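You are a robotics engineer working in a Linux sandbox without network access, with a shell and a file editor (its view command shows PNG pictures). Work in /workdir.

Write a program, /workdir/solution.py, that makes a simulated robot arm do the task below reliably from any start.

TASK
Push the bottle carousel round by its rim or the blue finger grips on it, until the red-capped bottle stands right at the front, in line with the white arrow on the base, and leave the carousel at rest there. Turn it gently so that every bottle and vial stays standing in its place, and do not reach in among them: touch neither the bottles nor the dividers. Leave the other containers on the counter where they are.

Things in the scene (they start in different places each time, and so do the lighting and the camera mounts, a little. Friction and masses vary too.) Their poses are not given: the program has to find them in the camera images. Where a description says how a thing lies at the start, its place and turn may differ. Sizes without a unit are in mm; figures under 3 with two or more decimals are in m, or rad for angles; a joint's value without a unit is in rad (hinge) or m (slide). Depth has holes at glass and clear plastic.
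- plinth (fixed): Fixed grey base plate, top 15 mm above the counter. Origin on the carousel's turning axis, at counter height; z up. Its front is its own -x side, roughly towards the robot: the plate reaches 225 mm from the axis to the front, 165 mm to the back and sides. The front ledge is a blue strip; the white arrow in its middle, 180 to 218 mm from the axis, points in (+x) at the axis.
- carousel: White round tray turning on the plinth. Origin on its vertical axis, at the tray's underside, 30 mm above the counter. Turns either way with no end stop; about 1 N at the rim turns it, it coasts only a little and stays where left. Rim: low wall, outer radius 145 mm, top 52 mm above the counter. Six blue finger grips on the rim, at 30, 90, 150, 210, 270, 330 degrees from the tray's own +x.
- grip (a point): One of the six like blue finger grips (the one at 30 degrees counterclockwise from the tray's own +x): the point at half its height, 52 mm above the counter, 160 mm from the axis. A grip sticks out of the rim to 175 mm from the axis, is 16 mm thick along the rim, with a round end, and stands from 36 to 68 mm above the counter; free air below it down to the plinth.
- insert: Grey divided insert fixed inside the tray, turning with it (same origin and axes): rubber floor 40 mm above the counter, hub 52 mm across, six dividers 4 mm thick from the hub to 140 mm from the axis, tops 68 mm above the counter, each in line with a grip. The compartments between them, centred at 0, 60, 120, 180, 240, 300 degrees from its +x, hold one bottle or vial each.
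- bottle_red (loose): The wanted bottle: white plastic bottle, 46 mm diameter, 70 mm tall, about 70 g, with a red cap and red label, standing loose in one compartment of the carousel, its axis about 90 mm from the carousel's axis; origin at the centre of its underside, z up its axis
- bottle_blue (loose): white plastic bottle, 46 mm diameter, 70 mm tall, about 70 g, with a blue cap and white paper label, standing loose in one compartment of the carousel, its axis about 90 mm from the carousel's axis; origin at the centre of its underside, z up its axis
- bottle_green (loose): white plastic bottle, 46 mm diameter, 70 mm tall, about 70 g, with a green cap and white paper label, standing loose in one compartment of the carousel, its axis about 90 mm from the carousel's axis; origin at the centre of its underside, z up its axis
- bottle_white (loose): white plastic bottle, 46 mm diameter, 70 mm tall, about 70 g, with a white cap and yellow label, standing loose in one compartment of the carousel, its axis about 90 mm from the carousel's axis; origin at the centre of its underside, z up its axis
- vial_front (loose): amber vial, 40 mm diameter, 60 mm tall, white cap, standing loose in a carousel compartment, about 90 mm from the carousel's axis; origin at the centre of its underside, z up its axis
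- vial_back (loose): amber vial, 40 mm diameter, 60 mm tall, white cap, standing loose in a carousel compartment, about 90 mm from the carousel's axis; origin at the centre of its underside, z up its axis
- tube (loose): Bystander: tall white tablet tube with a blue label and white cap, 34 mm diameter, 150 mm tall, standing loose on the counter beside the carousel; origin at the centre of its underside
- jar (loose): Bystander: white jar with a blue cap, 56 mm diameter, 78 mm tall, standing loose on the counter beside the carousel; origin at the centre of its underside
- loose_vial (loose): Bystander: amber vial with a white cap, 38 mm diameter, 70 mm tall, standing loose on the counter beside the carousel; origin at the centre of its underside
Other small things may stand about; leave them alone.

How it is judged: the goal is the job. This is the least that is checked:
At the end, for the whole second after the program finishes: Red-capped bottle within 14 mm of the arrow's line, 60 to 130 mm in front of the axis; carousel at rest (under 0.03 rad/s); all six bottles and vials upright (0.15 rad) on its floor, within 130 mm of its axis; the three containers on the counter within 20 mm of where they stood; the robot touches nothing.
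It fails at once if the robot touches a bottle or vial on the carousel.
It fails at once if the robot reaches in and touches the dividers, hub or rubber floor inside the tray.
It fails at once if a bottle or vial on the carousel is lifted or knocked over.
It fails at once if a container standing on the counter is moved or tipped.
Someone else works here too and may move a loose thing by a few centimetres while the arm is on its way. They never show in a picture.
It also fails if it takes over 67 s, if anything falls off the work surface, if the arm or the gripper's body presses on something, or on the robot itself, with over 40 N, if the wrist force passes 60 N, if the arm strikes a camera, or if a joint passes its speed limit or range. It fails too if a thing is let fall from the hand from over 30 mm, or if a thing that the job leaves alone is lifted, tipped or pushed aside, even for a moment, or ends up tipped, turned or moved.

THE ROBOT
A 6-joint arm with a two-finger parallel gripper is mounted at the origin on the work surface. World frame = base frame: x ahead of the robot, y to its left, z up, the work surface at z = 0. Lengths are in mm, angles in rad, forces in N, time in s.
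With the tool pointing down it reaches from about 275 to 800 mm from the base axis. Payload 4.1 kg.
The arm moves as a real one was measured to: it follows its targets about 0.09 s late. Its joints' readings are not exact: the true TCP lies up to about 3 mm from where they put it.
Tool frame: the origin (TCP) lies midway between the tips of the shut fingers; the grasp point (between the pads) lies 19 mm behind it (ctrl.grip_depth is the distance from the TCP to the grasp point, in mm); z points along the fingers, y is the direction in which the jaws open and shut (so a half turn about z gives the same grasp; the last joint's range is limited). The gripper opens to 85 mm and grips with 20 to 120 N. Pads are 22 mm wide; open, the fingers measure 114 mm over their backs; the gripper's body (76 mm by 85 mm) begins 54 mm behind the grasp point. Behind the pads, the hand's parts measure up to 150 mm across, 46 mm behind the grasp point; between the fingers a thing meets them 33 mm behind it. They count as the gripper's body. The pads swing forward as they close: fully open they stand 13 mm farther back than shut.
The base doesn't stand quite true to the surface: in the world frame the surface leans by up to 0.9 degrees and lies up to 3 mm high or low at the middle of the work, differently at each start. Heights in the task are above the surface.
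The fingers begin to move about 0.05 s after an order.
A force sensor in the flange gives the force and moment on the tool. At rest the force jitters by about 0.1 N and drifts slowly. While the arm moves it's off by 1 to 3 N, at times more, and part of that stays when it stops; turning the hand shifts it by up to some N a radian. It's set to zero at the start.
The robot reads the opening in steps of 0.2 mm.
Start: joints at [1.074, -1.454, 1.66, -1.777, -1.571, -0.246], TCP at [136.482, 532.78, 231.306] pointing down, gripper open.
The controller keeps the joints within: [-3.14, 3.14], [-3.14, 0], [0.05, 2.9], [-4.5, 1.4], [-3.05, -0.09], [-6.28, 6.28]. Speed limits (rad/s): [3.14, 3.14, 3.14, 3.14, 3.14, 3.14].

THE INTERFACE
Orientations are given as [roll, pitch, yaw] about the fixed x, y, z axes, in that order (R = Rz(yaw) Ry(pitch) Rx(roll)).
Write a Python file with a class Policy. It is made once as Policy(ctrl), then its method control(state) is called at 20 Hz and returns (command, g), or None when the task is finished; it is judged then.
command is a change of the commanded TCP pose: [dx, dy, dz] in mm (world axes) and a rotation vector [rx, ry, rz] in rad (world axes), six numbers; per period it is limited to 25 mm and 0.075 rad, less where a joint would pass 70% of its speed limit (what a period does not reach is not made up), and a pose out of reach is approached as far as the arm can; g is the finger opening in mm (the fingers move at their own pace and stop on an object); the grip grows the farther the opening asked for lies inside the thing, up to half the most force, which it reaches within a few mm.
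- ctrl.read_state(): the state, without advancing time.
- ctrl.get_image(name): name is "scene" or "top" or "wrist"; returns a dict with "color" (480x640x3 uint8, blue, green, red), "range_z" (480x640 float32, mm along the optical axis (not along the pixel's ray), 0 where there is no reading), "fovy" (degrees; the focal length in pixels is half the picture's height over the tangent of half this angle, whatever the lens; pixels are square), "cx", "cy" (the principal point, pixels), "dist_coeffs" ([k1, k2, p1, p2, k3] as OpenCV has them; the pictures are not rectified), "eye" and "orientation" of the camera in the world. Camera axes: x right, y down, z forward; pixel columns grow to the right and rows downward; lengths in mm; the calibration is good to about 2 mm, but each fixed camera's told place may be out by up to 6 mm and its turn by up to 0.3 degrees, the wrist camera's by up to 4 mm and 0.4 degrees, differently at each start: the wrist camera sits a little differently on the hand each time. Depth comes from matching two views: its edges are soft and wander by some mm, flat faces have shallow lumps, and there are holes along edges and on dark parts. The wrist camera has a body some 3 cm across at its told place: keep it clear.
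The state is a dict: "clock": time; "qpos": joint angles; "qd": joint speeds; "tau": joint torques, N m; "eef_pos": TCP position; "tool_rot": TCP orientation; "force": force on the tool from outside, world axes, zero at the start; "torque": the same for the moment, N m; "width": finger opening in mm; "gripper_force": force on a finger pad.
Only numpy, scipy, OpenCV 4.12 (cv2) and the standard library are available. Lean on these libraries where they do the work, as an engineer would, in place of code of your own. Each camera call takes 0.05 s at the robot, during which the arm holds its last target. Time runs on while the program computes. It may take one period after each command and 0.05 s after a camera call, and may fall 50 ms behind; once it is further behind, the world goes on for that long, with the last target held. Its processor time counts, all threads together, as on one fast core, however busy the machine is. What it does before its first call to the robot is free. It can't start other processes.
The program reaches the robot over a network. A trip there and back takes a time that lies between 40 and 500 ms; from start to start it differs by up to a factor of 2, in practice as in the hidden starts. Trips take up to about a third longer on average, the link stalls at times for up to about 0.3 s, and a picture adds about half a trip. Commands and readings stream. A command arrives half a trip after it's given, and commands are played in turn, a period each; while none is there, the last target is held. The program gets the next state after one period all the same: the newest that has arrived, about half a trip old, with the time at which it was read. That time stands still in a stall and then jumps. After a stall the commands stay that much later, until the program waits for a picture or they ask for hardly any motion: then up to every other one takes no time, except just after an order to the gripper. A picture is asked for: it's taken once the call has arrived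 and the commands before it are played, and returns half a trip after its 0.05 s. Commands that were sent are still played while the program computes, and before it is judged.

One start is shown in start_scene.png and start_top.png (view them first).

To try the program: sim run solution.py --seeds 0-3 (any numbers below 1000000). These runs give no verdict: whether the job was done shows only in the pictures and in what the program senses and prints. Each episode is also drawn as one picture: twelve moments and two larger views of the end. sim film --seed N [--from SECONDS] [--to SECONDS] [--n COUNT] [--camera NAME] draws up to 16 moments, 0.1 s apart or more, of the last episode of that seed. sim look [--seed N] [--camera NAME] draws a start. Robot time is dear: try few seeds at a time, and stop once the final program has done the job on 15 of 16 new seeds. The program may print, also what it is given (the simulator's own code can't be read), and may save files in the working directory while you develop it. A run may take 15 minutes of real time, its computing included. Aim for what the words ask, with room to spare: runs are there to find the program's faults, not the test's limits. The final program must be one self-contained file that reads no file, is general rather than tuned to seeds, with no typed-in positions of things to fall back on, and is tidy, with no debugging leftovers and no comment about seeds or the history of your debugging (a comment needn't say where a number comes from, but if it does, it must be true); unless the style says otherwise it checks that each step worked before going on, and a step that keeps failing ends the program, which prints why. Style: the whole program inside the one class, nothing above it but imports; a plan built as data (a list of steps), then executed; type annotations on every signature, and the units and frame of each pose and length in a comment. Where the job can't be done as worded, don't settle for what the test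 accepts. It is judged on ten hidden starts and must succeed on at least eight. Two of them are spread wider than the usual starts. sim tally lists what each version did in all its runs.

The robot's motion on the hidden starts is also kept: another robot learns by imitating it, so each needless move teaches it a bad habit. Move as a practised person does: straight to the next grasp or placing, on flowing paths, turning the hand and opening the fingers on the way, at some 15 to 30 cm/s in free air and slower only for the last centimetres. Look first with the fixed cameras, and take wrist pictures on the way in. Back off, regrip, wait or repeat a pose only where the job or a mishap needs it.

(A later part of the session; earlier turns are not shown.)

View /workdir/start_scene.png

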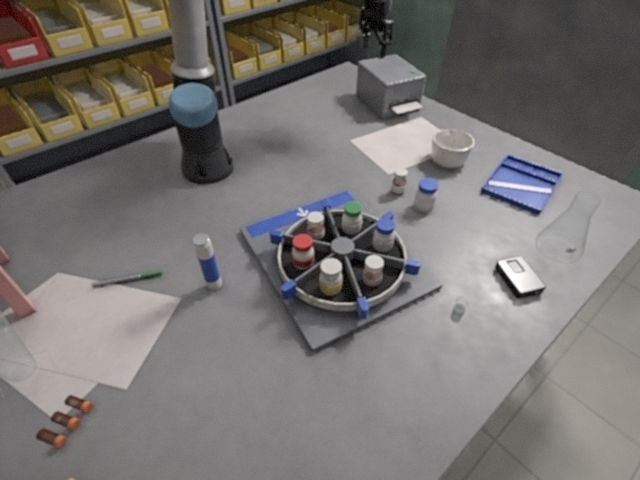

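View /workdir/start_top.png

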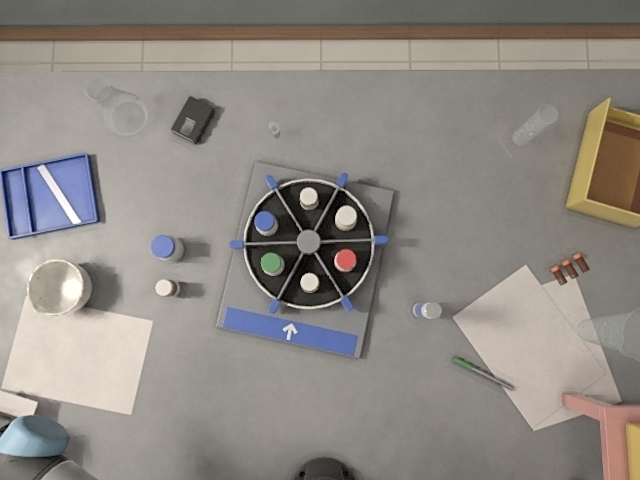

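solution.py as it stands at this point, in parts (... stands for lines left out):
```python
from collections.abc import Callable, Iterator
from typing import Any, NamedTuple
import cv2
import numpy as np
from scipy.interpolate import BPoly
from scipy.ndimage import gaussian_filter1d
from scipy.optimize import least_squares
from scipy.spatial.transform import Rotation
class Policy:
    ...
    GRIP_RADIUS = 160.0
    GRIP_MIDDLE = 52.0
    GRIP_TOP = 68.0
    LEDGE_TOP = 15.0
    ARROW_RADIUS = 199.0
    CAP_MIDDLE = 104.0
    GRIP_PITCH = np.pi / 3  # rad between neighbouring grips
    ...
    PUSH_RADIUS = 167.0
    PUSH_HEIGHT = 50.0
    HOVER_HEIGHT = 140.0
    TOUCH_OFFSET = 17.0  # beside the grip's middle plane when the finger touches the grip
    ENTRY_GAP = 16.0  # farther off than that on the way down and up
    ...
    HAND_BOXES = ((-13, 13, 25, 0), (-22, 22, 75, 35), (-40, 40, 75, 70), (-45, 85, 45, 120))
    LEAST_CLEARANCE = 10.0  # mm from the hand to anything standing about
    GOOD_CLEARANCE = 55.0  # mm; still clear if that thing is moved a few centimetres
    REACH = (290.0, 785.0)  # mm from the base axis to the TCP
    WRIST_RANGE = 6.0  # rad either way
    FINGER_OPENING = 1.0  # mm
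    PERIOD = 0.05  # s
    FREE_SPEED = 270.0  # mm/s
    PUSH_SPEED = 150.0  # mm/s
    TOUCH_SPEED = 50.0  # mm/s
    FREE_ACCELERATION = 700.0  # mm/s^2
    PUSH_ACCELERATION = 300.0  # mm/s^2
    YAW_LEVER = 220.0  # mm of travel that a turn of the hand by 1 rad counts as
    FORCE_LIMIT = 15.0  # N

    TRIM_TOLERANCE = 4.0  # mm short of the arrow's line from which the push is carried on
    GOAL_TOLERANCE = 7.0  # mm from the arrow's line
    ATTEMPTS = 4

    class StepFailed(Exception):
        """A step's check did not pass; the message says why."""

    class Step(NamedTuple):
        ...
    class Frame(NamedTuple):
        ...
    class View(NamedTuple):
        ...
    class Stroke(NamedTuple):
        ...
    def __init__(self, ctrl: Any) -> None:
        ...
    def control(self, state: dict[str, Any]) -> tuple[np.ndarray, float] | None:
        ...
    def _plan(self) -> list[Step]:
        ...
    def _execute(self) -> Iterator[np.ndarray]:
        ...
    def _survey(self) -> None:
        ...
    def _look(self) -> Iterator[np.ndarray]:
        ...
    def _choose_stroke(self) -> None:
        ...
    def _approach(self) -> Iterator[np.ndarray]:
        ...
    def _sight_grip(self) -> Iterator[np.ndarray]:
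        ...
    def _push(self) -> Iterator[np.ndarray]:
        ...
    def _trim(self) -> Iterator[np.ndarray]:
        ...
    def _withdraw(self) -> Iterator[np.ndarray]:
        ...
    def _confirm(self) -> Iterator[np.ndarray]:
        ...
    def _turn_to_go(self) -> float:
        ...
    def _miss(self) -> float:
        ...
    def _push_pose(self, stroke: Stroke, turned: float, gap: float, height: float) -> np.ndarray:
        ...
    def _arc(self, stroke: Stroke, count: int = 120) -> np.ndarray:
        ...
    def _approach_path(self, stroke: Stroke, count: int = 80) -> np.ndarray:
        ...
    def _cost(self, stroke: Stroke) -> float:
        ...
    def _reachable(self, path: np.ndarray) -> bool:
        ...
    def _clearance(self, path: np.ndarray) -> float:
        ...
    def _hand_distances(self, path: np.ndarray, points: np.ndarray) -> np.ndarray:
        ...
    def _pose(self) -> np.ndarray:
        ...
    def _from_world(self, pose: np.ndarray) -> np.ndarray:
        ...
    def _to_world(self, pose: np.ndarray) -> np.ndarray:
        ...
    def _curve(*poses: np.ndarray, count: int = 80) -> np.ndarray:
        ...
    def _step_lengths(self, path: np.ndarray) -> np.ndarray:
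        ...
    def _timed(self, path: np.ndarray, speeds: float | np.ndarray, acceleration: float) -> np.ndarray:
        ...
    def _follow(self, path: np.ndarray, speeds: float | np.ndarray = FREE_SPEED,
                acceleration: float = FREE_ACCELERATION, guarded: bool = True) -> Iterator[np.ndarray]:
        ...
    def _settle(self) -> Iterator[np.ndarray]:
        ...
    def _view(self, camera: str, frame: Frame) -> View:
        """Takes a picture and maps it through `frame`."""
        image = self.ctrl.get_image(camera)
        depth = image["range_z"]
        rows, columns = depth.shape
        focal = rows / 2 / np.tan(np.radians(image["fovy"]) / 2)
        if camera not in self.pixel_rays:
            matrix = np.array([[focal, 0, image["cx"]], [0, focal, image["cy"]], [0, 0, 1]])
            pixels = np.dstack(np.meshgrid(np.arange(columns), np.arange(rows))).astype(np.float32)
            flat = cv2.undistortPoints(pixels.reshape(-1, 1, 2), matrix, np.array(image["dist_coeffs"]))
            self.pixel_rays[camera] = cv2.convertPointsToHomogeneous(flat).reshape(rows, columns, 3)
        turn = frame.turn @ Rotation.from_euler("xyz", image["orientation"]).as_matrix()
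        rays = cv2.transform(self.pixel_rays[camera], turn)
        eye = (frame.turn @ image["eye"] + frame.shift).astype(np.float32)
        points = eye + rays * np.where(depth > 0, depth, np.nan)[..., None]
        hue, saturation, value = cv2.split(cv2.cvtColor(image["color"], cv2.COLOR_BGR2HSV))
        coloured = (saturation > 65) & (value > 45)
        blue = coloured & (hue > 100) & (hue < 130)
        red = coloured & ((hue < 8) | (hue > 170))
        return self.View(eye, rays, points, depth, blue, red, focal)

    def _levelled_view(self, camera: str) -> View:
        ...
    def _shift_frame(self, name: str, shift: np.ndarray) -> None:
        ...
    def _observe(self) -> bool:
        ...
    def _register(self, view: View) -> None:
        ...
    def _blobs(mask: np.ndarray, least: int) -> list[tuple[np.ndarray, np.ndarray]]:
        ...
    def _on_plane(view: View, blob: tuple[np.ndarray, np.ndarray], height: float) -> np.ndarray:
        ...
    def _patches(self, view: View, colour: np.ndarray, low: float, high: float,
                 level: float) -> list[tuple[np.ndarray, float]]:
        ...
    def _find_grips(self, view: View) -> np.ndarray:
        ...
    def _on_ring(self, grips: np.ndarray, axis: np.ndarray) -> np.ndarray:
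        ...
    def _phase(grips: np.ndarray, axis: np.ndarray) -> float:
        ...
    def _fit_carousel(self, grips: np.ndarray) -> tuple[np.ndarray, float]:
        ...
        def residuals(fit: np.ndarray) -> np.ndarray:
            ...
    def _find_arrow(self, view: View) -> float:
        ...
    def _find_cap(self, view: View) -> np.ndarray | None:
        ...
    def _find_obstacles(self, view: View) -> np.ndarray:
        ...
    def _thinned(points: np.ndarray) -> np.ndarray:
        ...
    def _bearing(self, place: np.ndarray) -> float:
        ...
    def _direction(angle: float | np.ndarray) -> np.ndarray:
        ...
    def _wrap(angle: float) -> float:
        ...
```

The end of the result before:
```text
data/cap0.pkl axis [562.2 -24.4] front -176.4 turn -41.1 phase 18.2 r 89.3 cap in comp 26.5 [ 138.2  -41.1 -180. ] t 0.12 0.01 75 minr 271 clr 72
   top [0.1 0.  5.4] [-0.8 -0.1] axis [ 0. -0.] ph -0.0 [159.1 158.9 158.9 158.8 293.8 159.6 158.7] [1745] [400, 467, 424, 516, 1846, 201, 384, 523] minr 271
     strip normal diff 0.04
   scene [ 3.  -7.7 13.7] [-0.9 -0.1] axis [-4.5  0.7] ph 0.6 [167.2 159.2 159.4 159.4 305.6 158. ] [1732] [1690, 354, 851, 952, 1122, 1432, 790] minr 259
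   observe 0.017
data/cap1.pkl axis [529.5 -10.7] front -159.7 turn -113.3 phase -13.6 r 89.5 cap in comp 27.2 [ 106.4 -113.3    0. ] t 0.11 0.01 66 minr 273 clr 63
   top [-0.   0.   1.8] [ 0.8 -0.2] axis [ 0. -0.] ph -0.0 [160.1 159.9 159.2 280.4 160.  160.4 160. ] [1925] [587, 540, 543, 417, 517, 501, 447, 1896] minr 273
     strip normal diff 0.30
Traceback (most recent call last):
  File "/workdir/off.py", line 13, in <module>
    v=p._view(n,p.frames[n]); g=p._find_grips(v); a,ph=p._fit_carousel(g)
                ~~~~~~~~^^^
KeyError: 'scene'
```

```bash
cd /workdir; cat > v2.py <<'E'
import pickle,numpy as np,cv2
from solution import Policy
class C:
    def __init__(s,d): s.d=d
    def get_image(s,n): return s.d[n]
rows=[]
for k in range(8):
    d=pickle.load(open(f"data/cap{k}.pkl","rb")); p=Policy(C(d)); v=p._levelled_view("scene")
    c=d["scene"]["color"]; m=c//3; m[v.blue]=(255,0,0); m[v.red]=(0,0,255)
    rows.append(cv2.resize(np.hstack([c[150:370,200:460],m[150:370,200:460]]),None,fx=1.8,fy=1.8,interpolation=cv2.INTER_NEAREST))
    print(k,[(np.round(a),round(b)) for a,b in p._patches(v,v.red,60,125,104)])
cv2.imwrite("a.png",np.vstack([np.hstack(rows[i:i+2]) for i in range(0,8,2)]))
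E
python3 v2.py
```

View /workdir/a.png

```text
0 [(array([496., -80.]), 1732), (array([ 544., -112.]), 651)]
1 [(array([604., -86.]), 841)]
2 [(array([534., -40.]), 1248)]
3 [(array([539., -12.]), 1614), (array([ 258., -530.]), 2177)]
4 [(array([595., 247.]), 1187)]
5 [(array([584., 209.]), 1351)]
6 [(array([497.,   8.]), 1295)]
7 [(array([517.,  62.]), 1269)]
```

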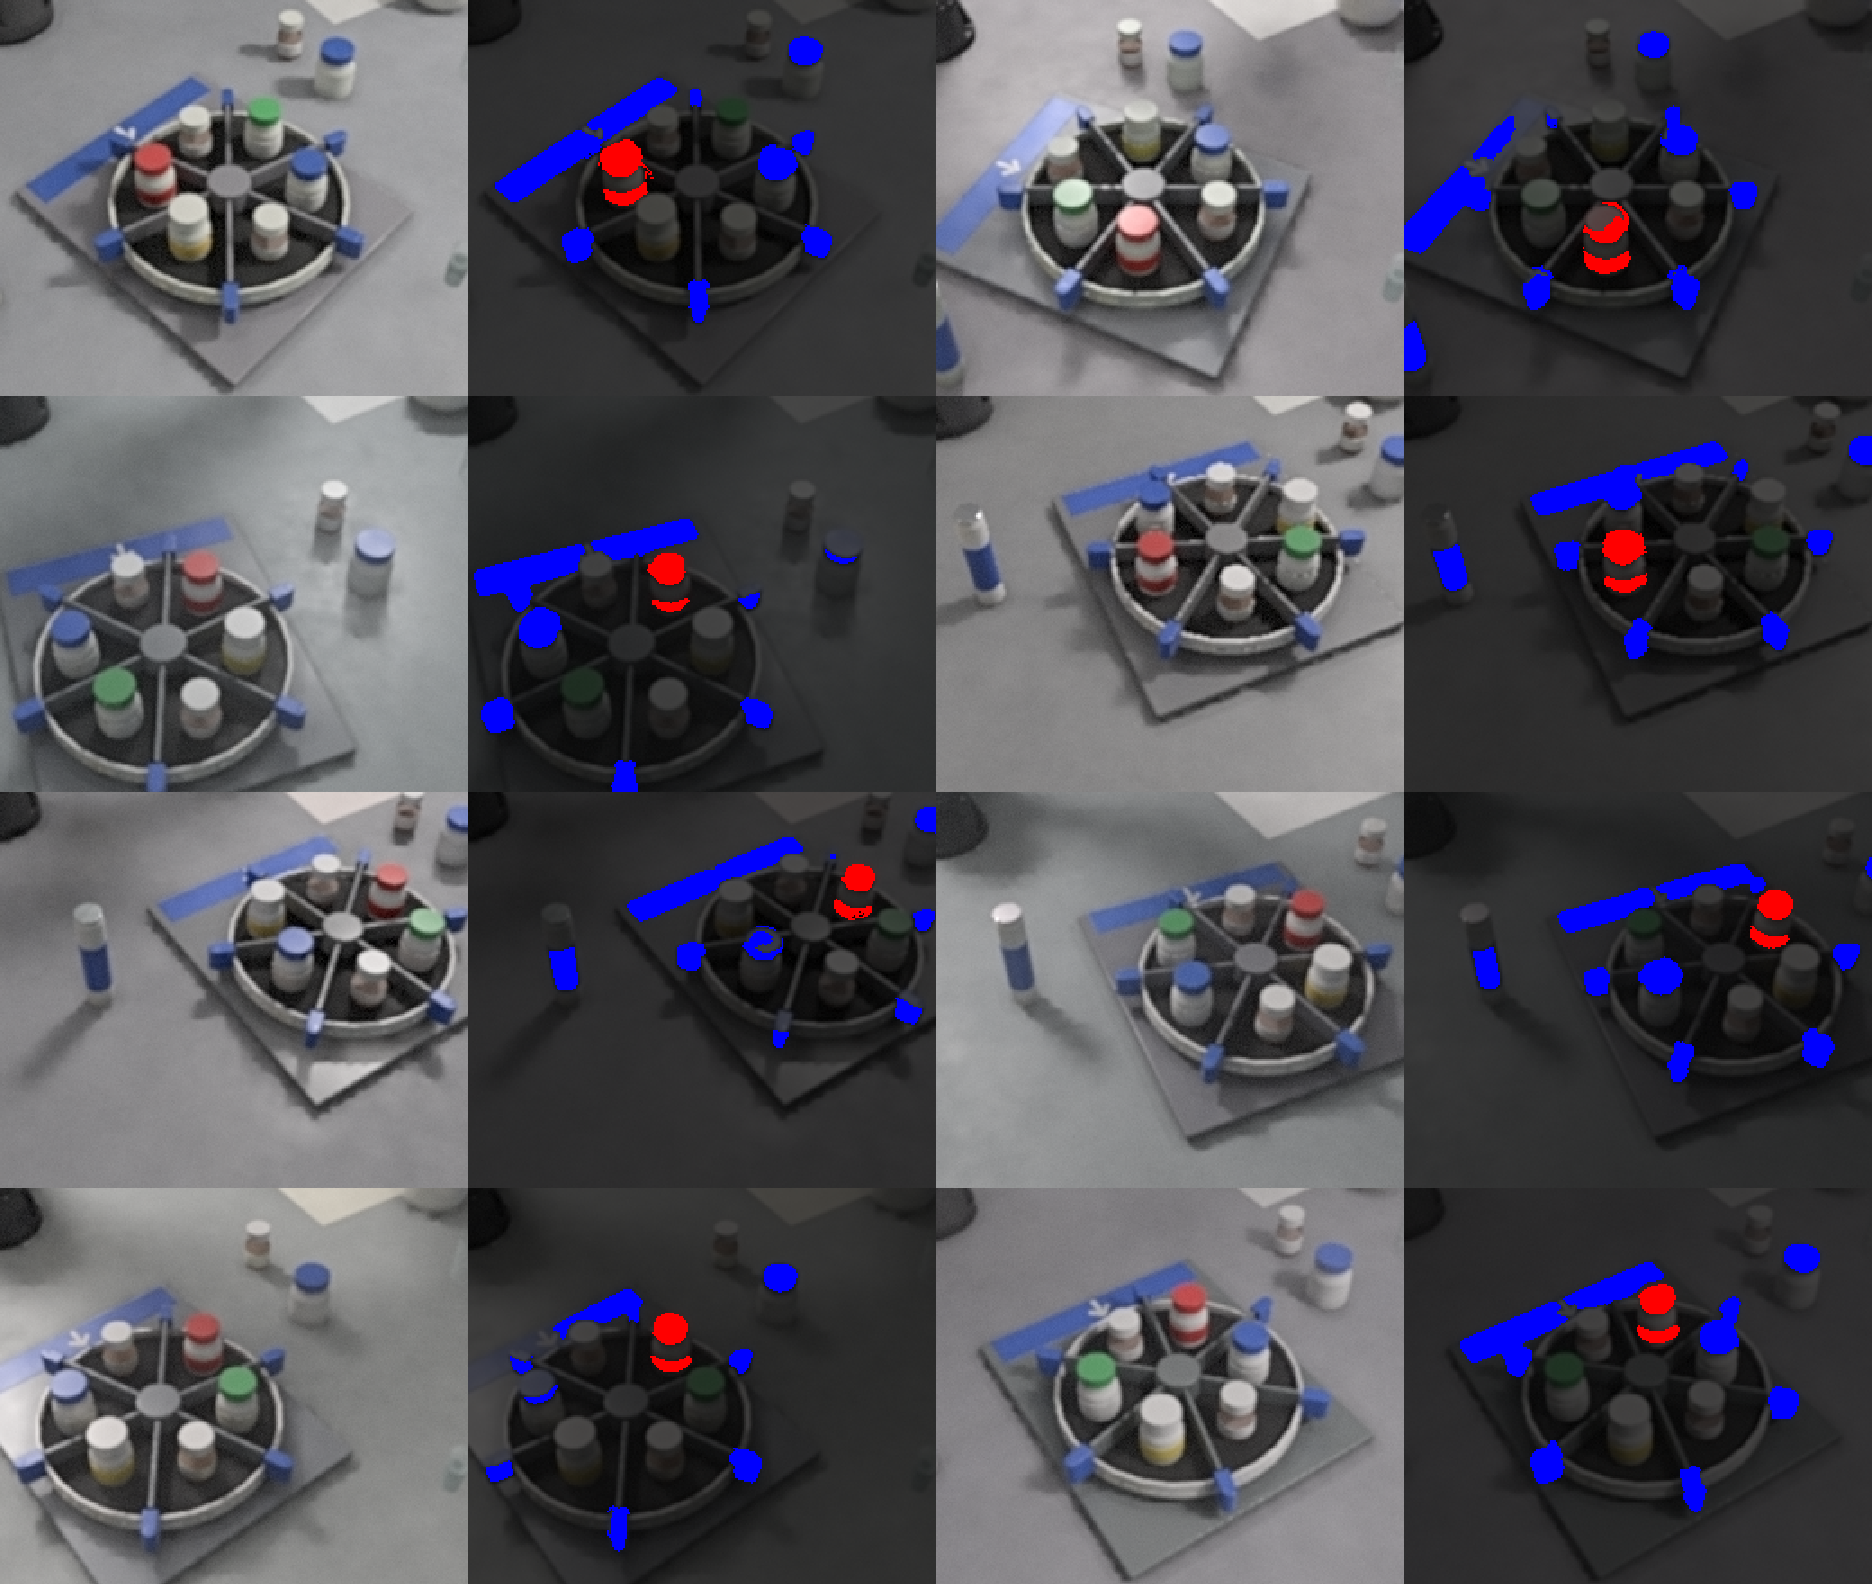

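```bash
cd /workdir; python3 - <<'E'
s=open("solution.py").read()
a=s.index("        hue, saturation, value"); b=s.index("        return self.View(eye")
s=s[:a]+'''        # Differences between the colour channels outlast glare, which adds to all three alike.
        b, g, r = cv2.split(image["color"])
        blue = cv2.subtract(b, cv2.max(g, r)) > self.LEAST_TINT
        red = cv2.subtract(r, cv2.max(g, b)) > self.LEAST_TINT
'''+s[b:]
s=s.replace("    TRIM_TOLERANCE =","    LEAST_TINT = 24  # levels by which a coloured pixel's own channel tops the other two\n    TRIM_TOLERANCE =")
open("solution.py","w").write(s)
E
python3 v2.py; python3 off.py
```

View /workdir/a.png

```text
0 [(array([496., -80.]), 1710), (array([ 544., -109.]), 620)]
1 [(array([596., -86.]), 1532)]
2 [(array([534., -38.]), 1347)]
3 [(array([538., -12.]), 1606), (array([ 254., -529.]), 2774)]
4 [(array([594., 250.]), 1400)]
5 [(array([584., 209.]), 1425), (array([617., 154.]), 503)]
6 [(array([496.,   8.]), 1415)]
7 [(array([517.,  61.]), 1441)]
data/cap0.pkl axis [562.5 -24. ] front -176.3 turn -39.1 phase 18.2 r 89.1 cap in comp 24.6 [ 138.2  -39.1 -180. ] t 0.13 0.01 75 minr 270 clr 72
   top [0.1 0.  5.4] [-0.8 -0.1] axis [ 0. -0.] ph -0.0 [159.6 159.7 159.5 159.3 293.9 159.4 160.2] [1799] [425, 452, 449, 457, 1881, 225, 419, 450] minr 270
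     strip normal diff 0.03
   scene [ 1.7 -4.9 13.7] [-0.9 -0.1] axis [-5.8  3.9] ph 0.2 [167.7 160.8 160.5 159.9 160.2 305.  158.8] [1710] [1742, 373, 833, 698, 861, 979, 1391, 688] minr 262
   observe 0.017
Traceback (most recent call last):
  File "/workdir/off.py", line 10, in <module>
    t=time.process_time(); p._survey(); t1=time.process_time(); p._choose_stroke(); t2=time.process_time()
                           ~~~~~~~~~^^
  File "/workdir/solution.py", line 162, in _survey
    raise self.StepFailed("no red cap on the carousel")
solution.Policy.StepFailed: no red cap on the carousel
```

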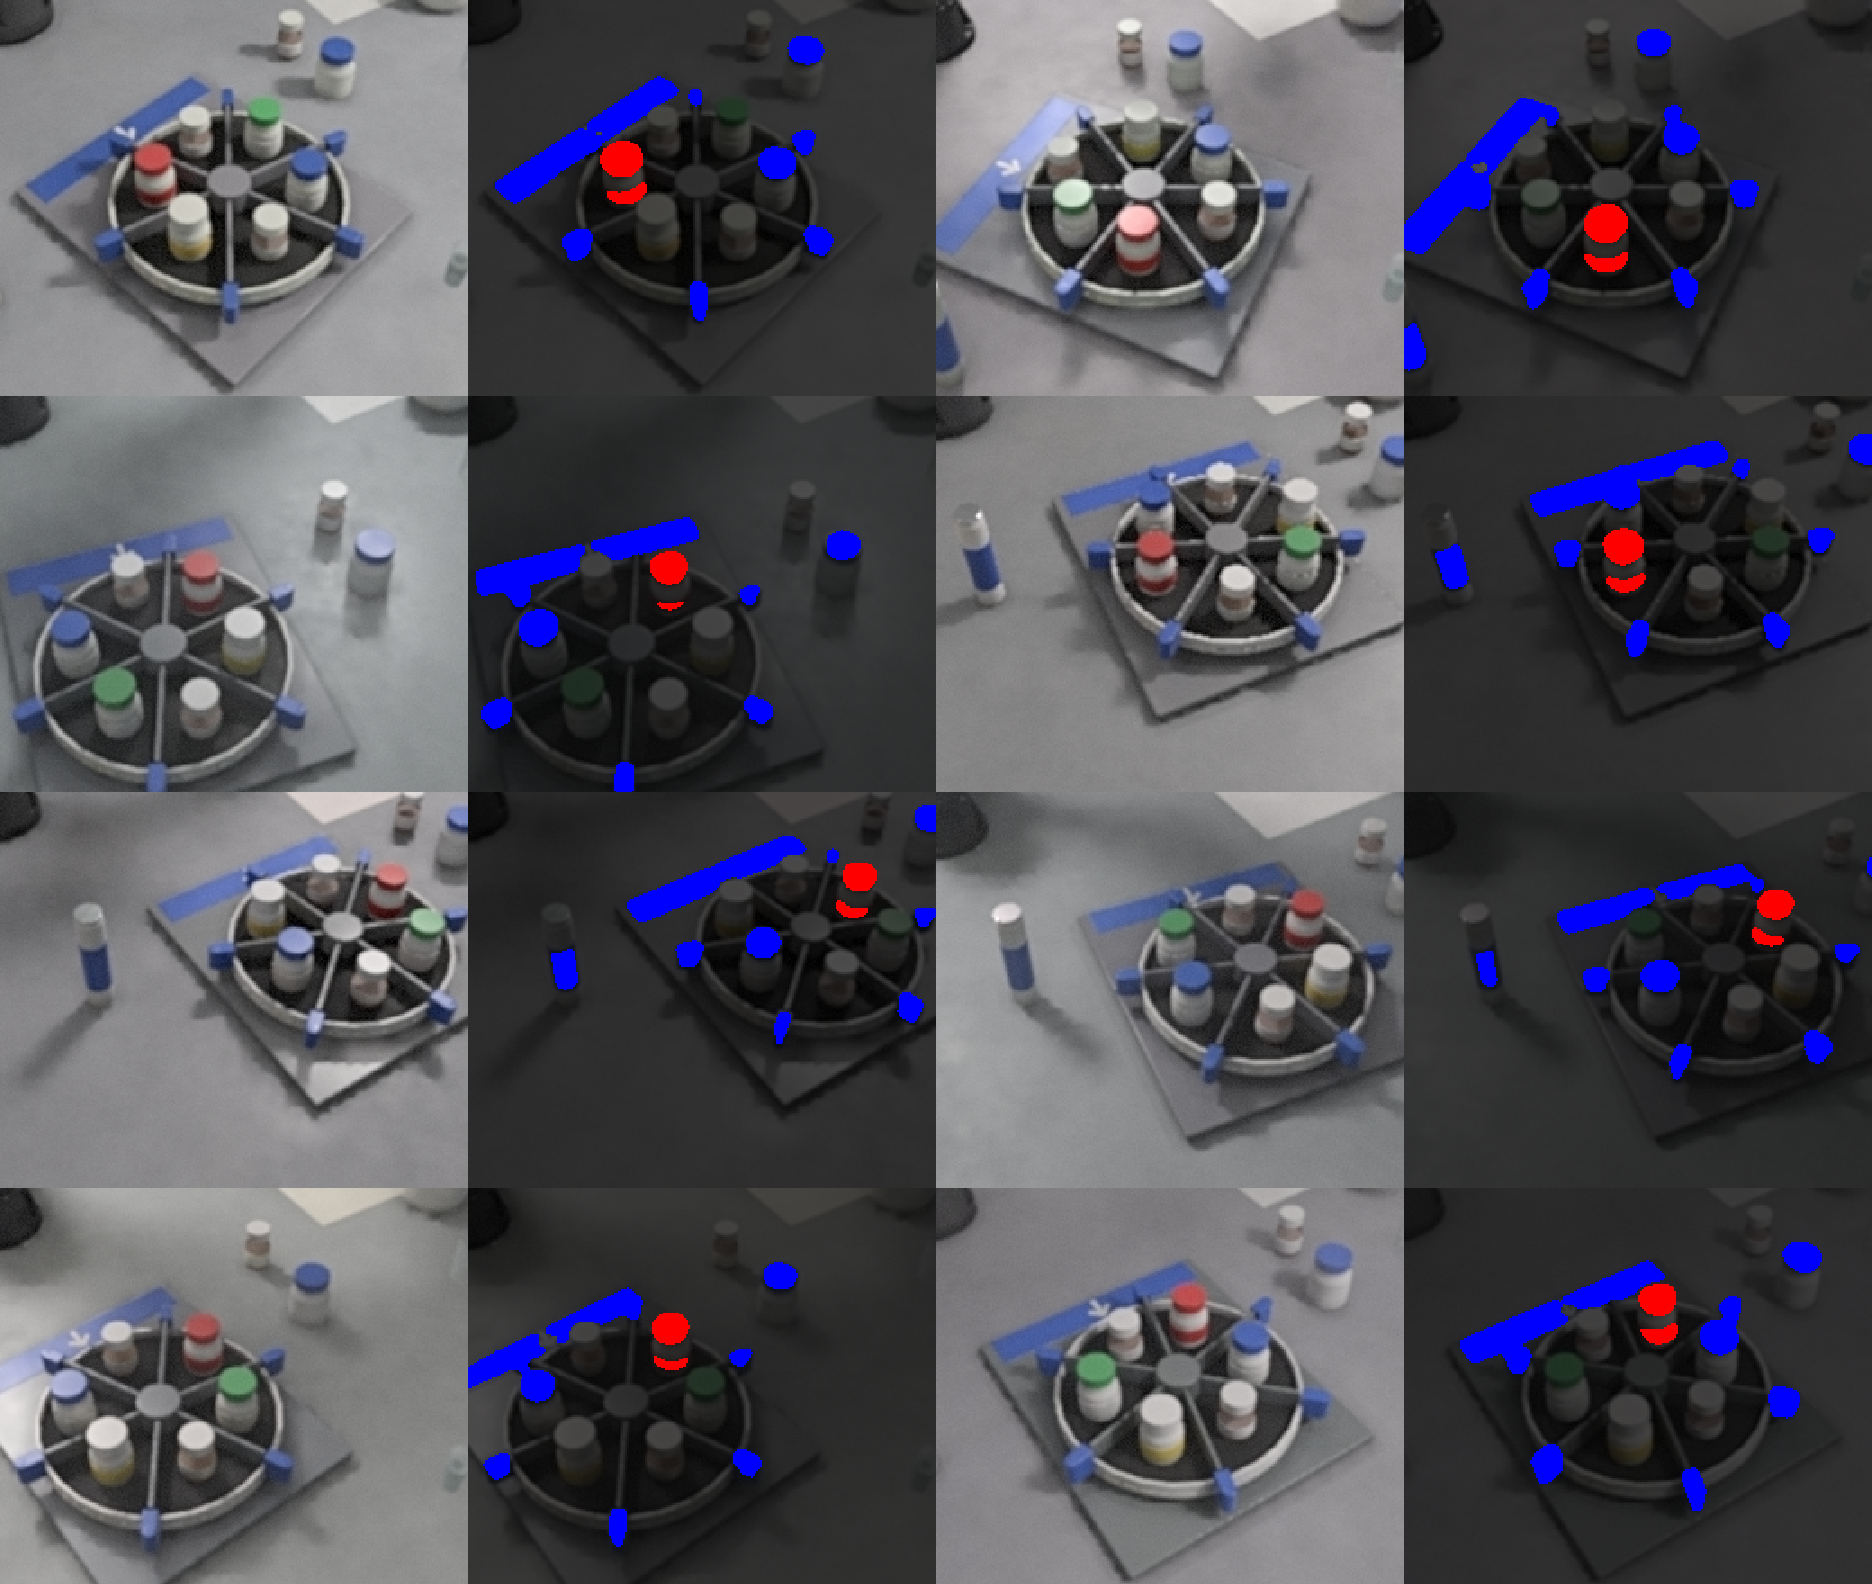

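```bash
cd /workdir; cat > v3.py <<'E'
import pickle,numpy as np,cv2
from solution import Policy
class C:
    def __init__(s,d): s.d=d
    def get_image(s,n): return s.d[n]
cols=[]
for k in range(8):
    d=pickle.load(open(f"data/cap{k}.pkl","rb")); p=Policy(C(d)); col=[]
    for n in ("top","scene"):
        v=p._levelled_view(n); c=d[n]["color"]
        m=v.red&(v.points[...,2]>95)&(np.abs(v.points[...,1])<300)&(v.points[...,0]>300); y,x=np.median(np.nonzero(m),axis=1).astype(int)
        s=np.s_[y-20:y+24,x-22:x+22]
        t=cv2.subtract(c[...,2],cv2.max(c[...,0],c[...,1]))
        h=cv2.applyColorMap(np.nan_to_num(np.clip((v.points[...,2]-40)*3,0,255)).astype(np.uint8),cv2.COLORMAP_TURBO)
        col+=[c[s],cv2.applyColorMap(cv2.multiply(t,2),cv2.COLORMAP_TURBO)[s],h[s]]
        print(k,n,t[m].max(),np.median(v.points[m][:,2]))
    cols.append(np.vstack(col))
cv2.imwrite("a.png",cv2.resize(np.hstack(cols),None,fx=5,fy=5,interpolation=cv2.INTER_NEAREST))
E
python3 v3.py
```

View /workdir/a.png

```text
0 top 101 107.753746
0 scene 116 108.1924
1 top 120 107.63399
1 scene 74 108.54464
2 top 108 106.66095
2 scene 75 108.706116
3 top 90 105.70952
3 scene 105 107.11774
4 top 105 108.487114
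4 scene 84 108.21519
5 top 100 106.645035
5 scene 94 108.04725
6 top 81 108.218666
6 scene 87 107.29939
7 top 117 107.821175
7 scene 114 107.31377
```

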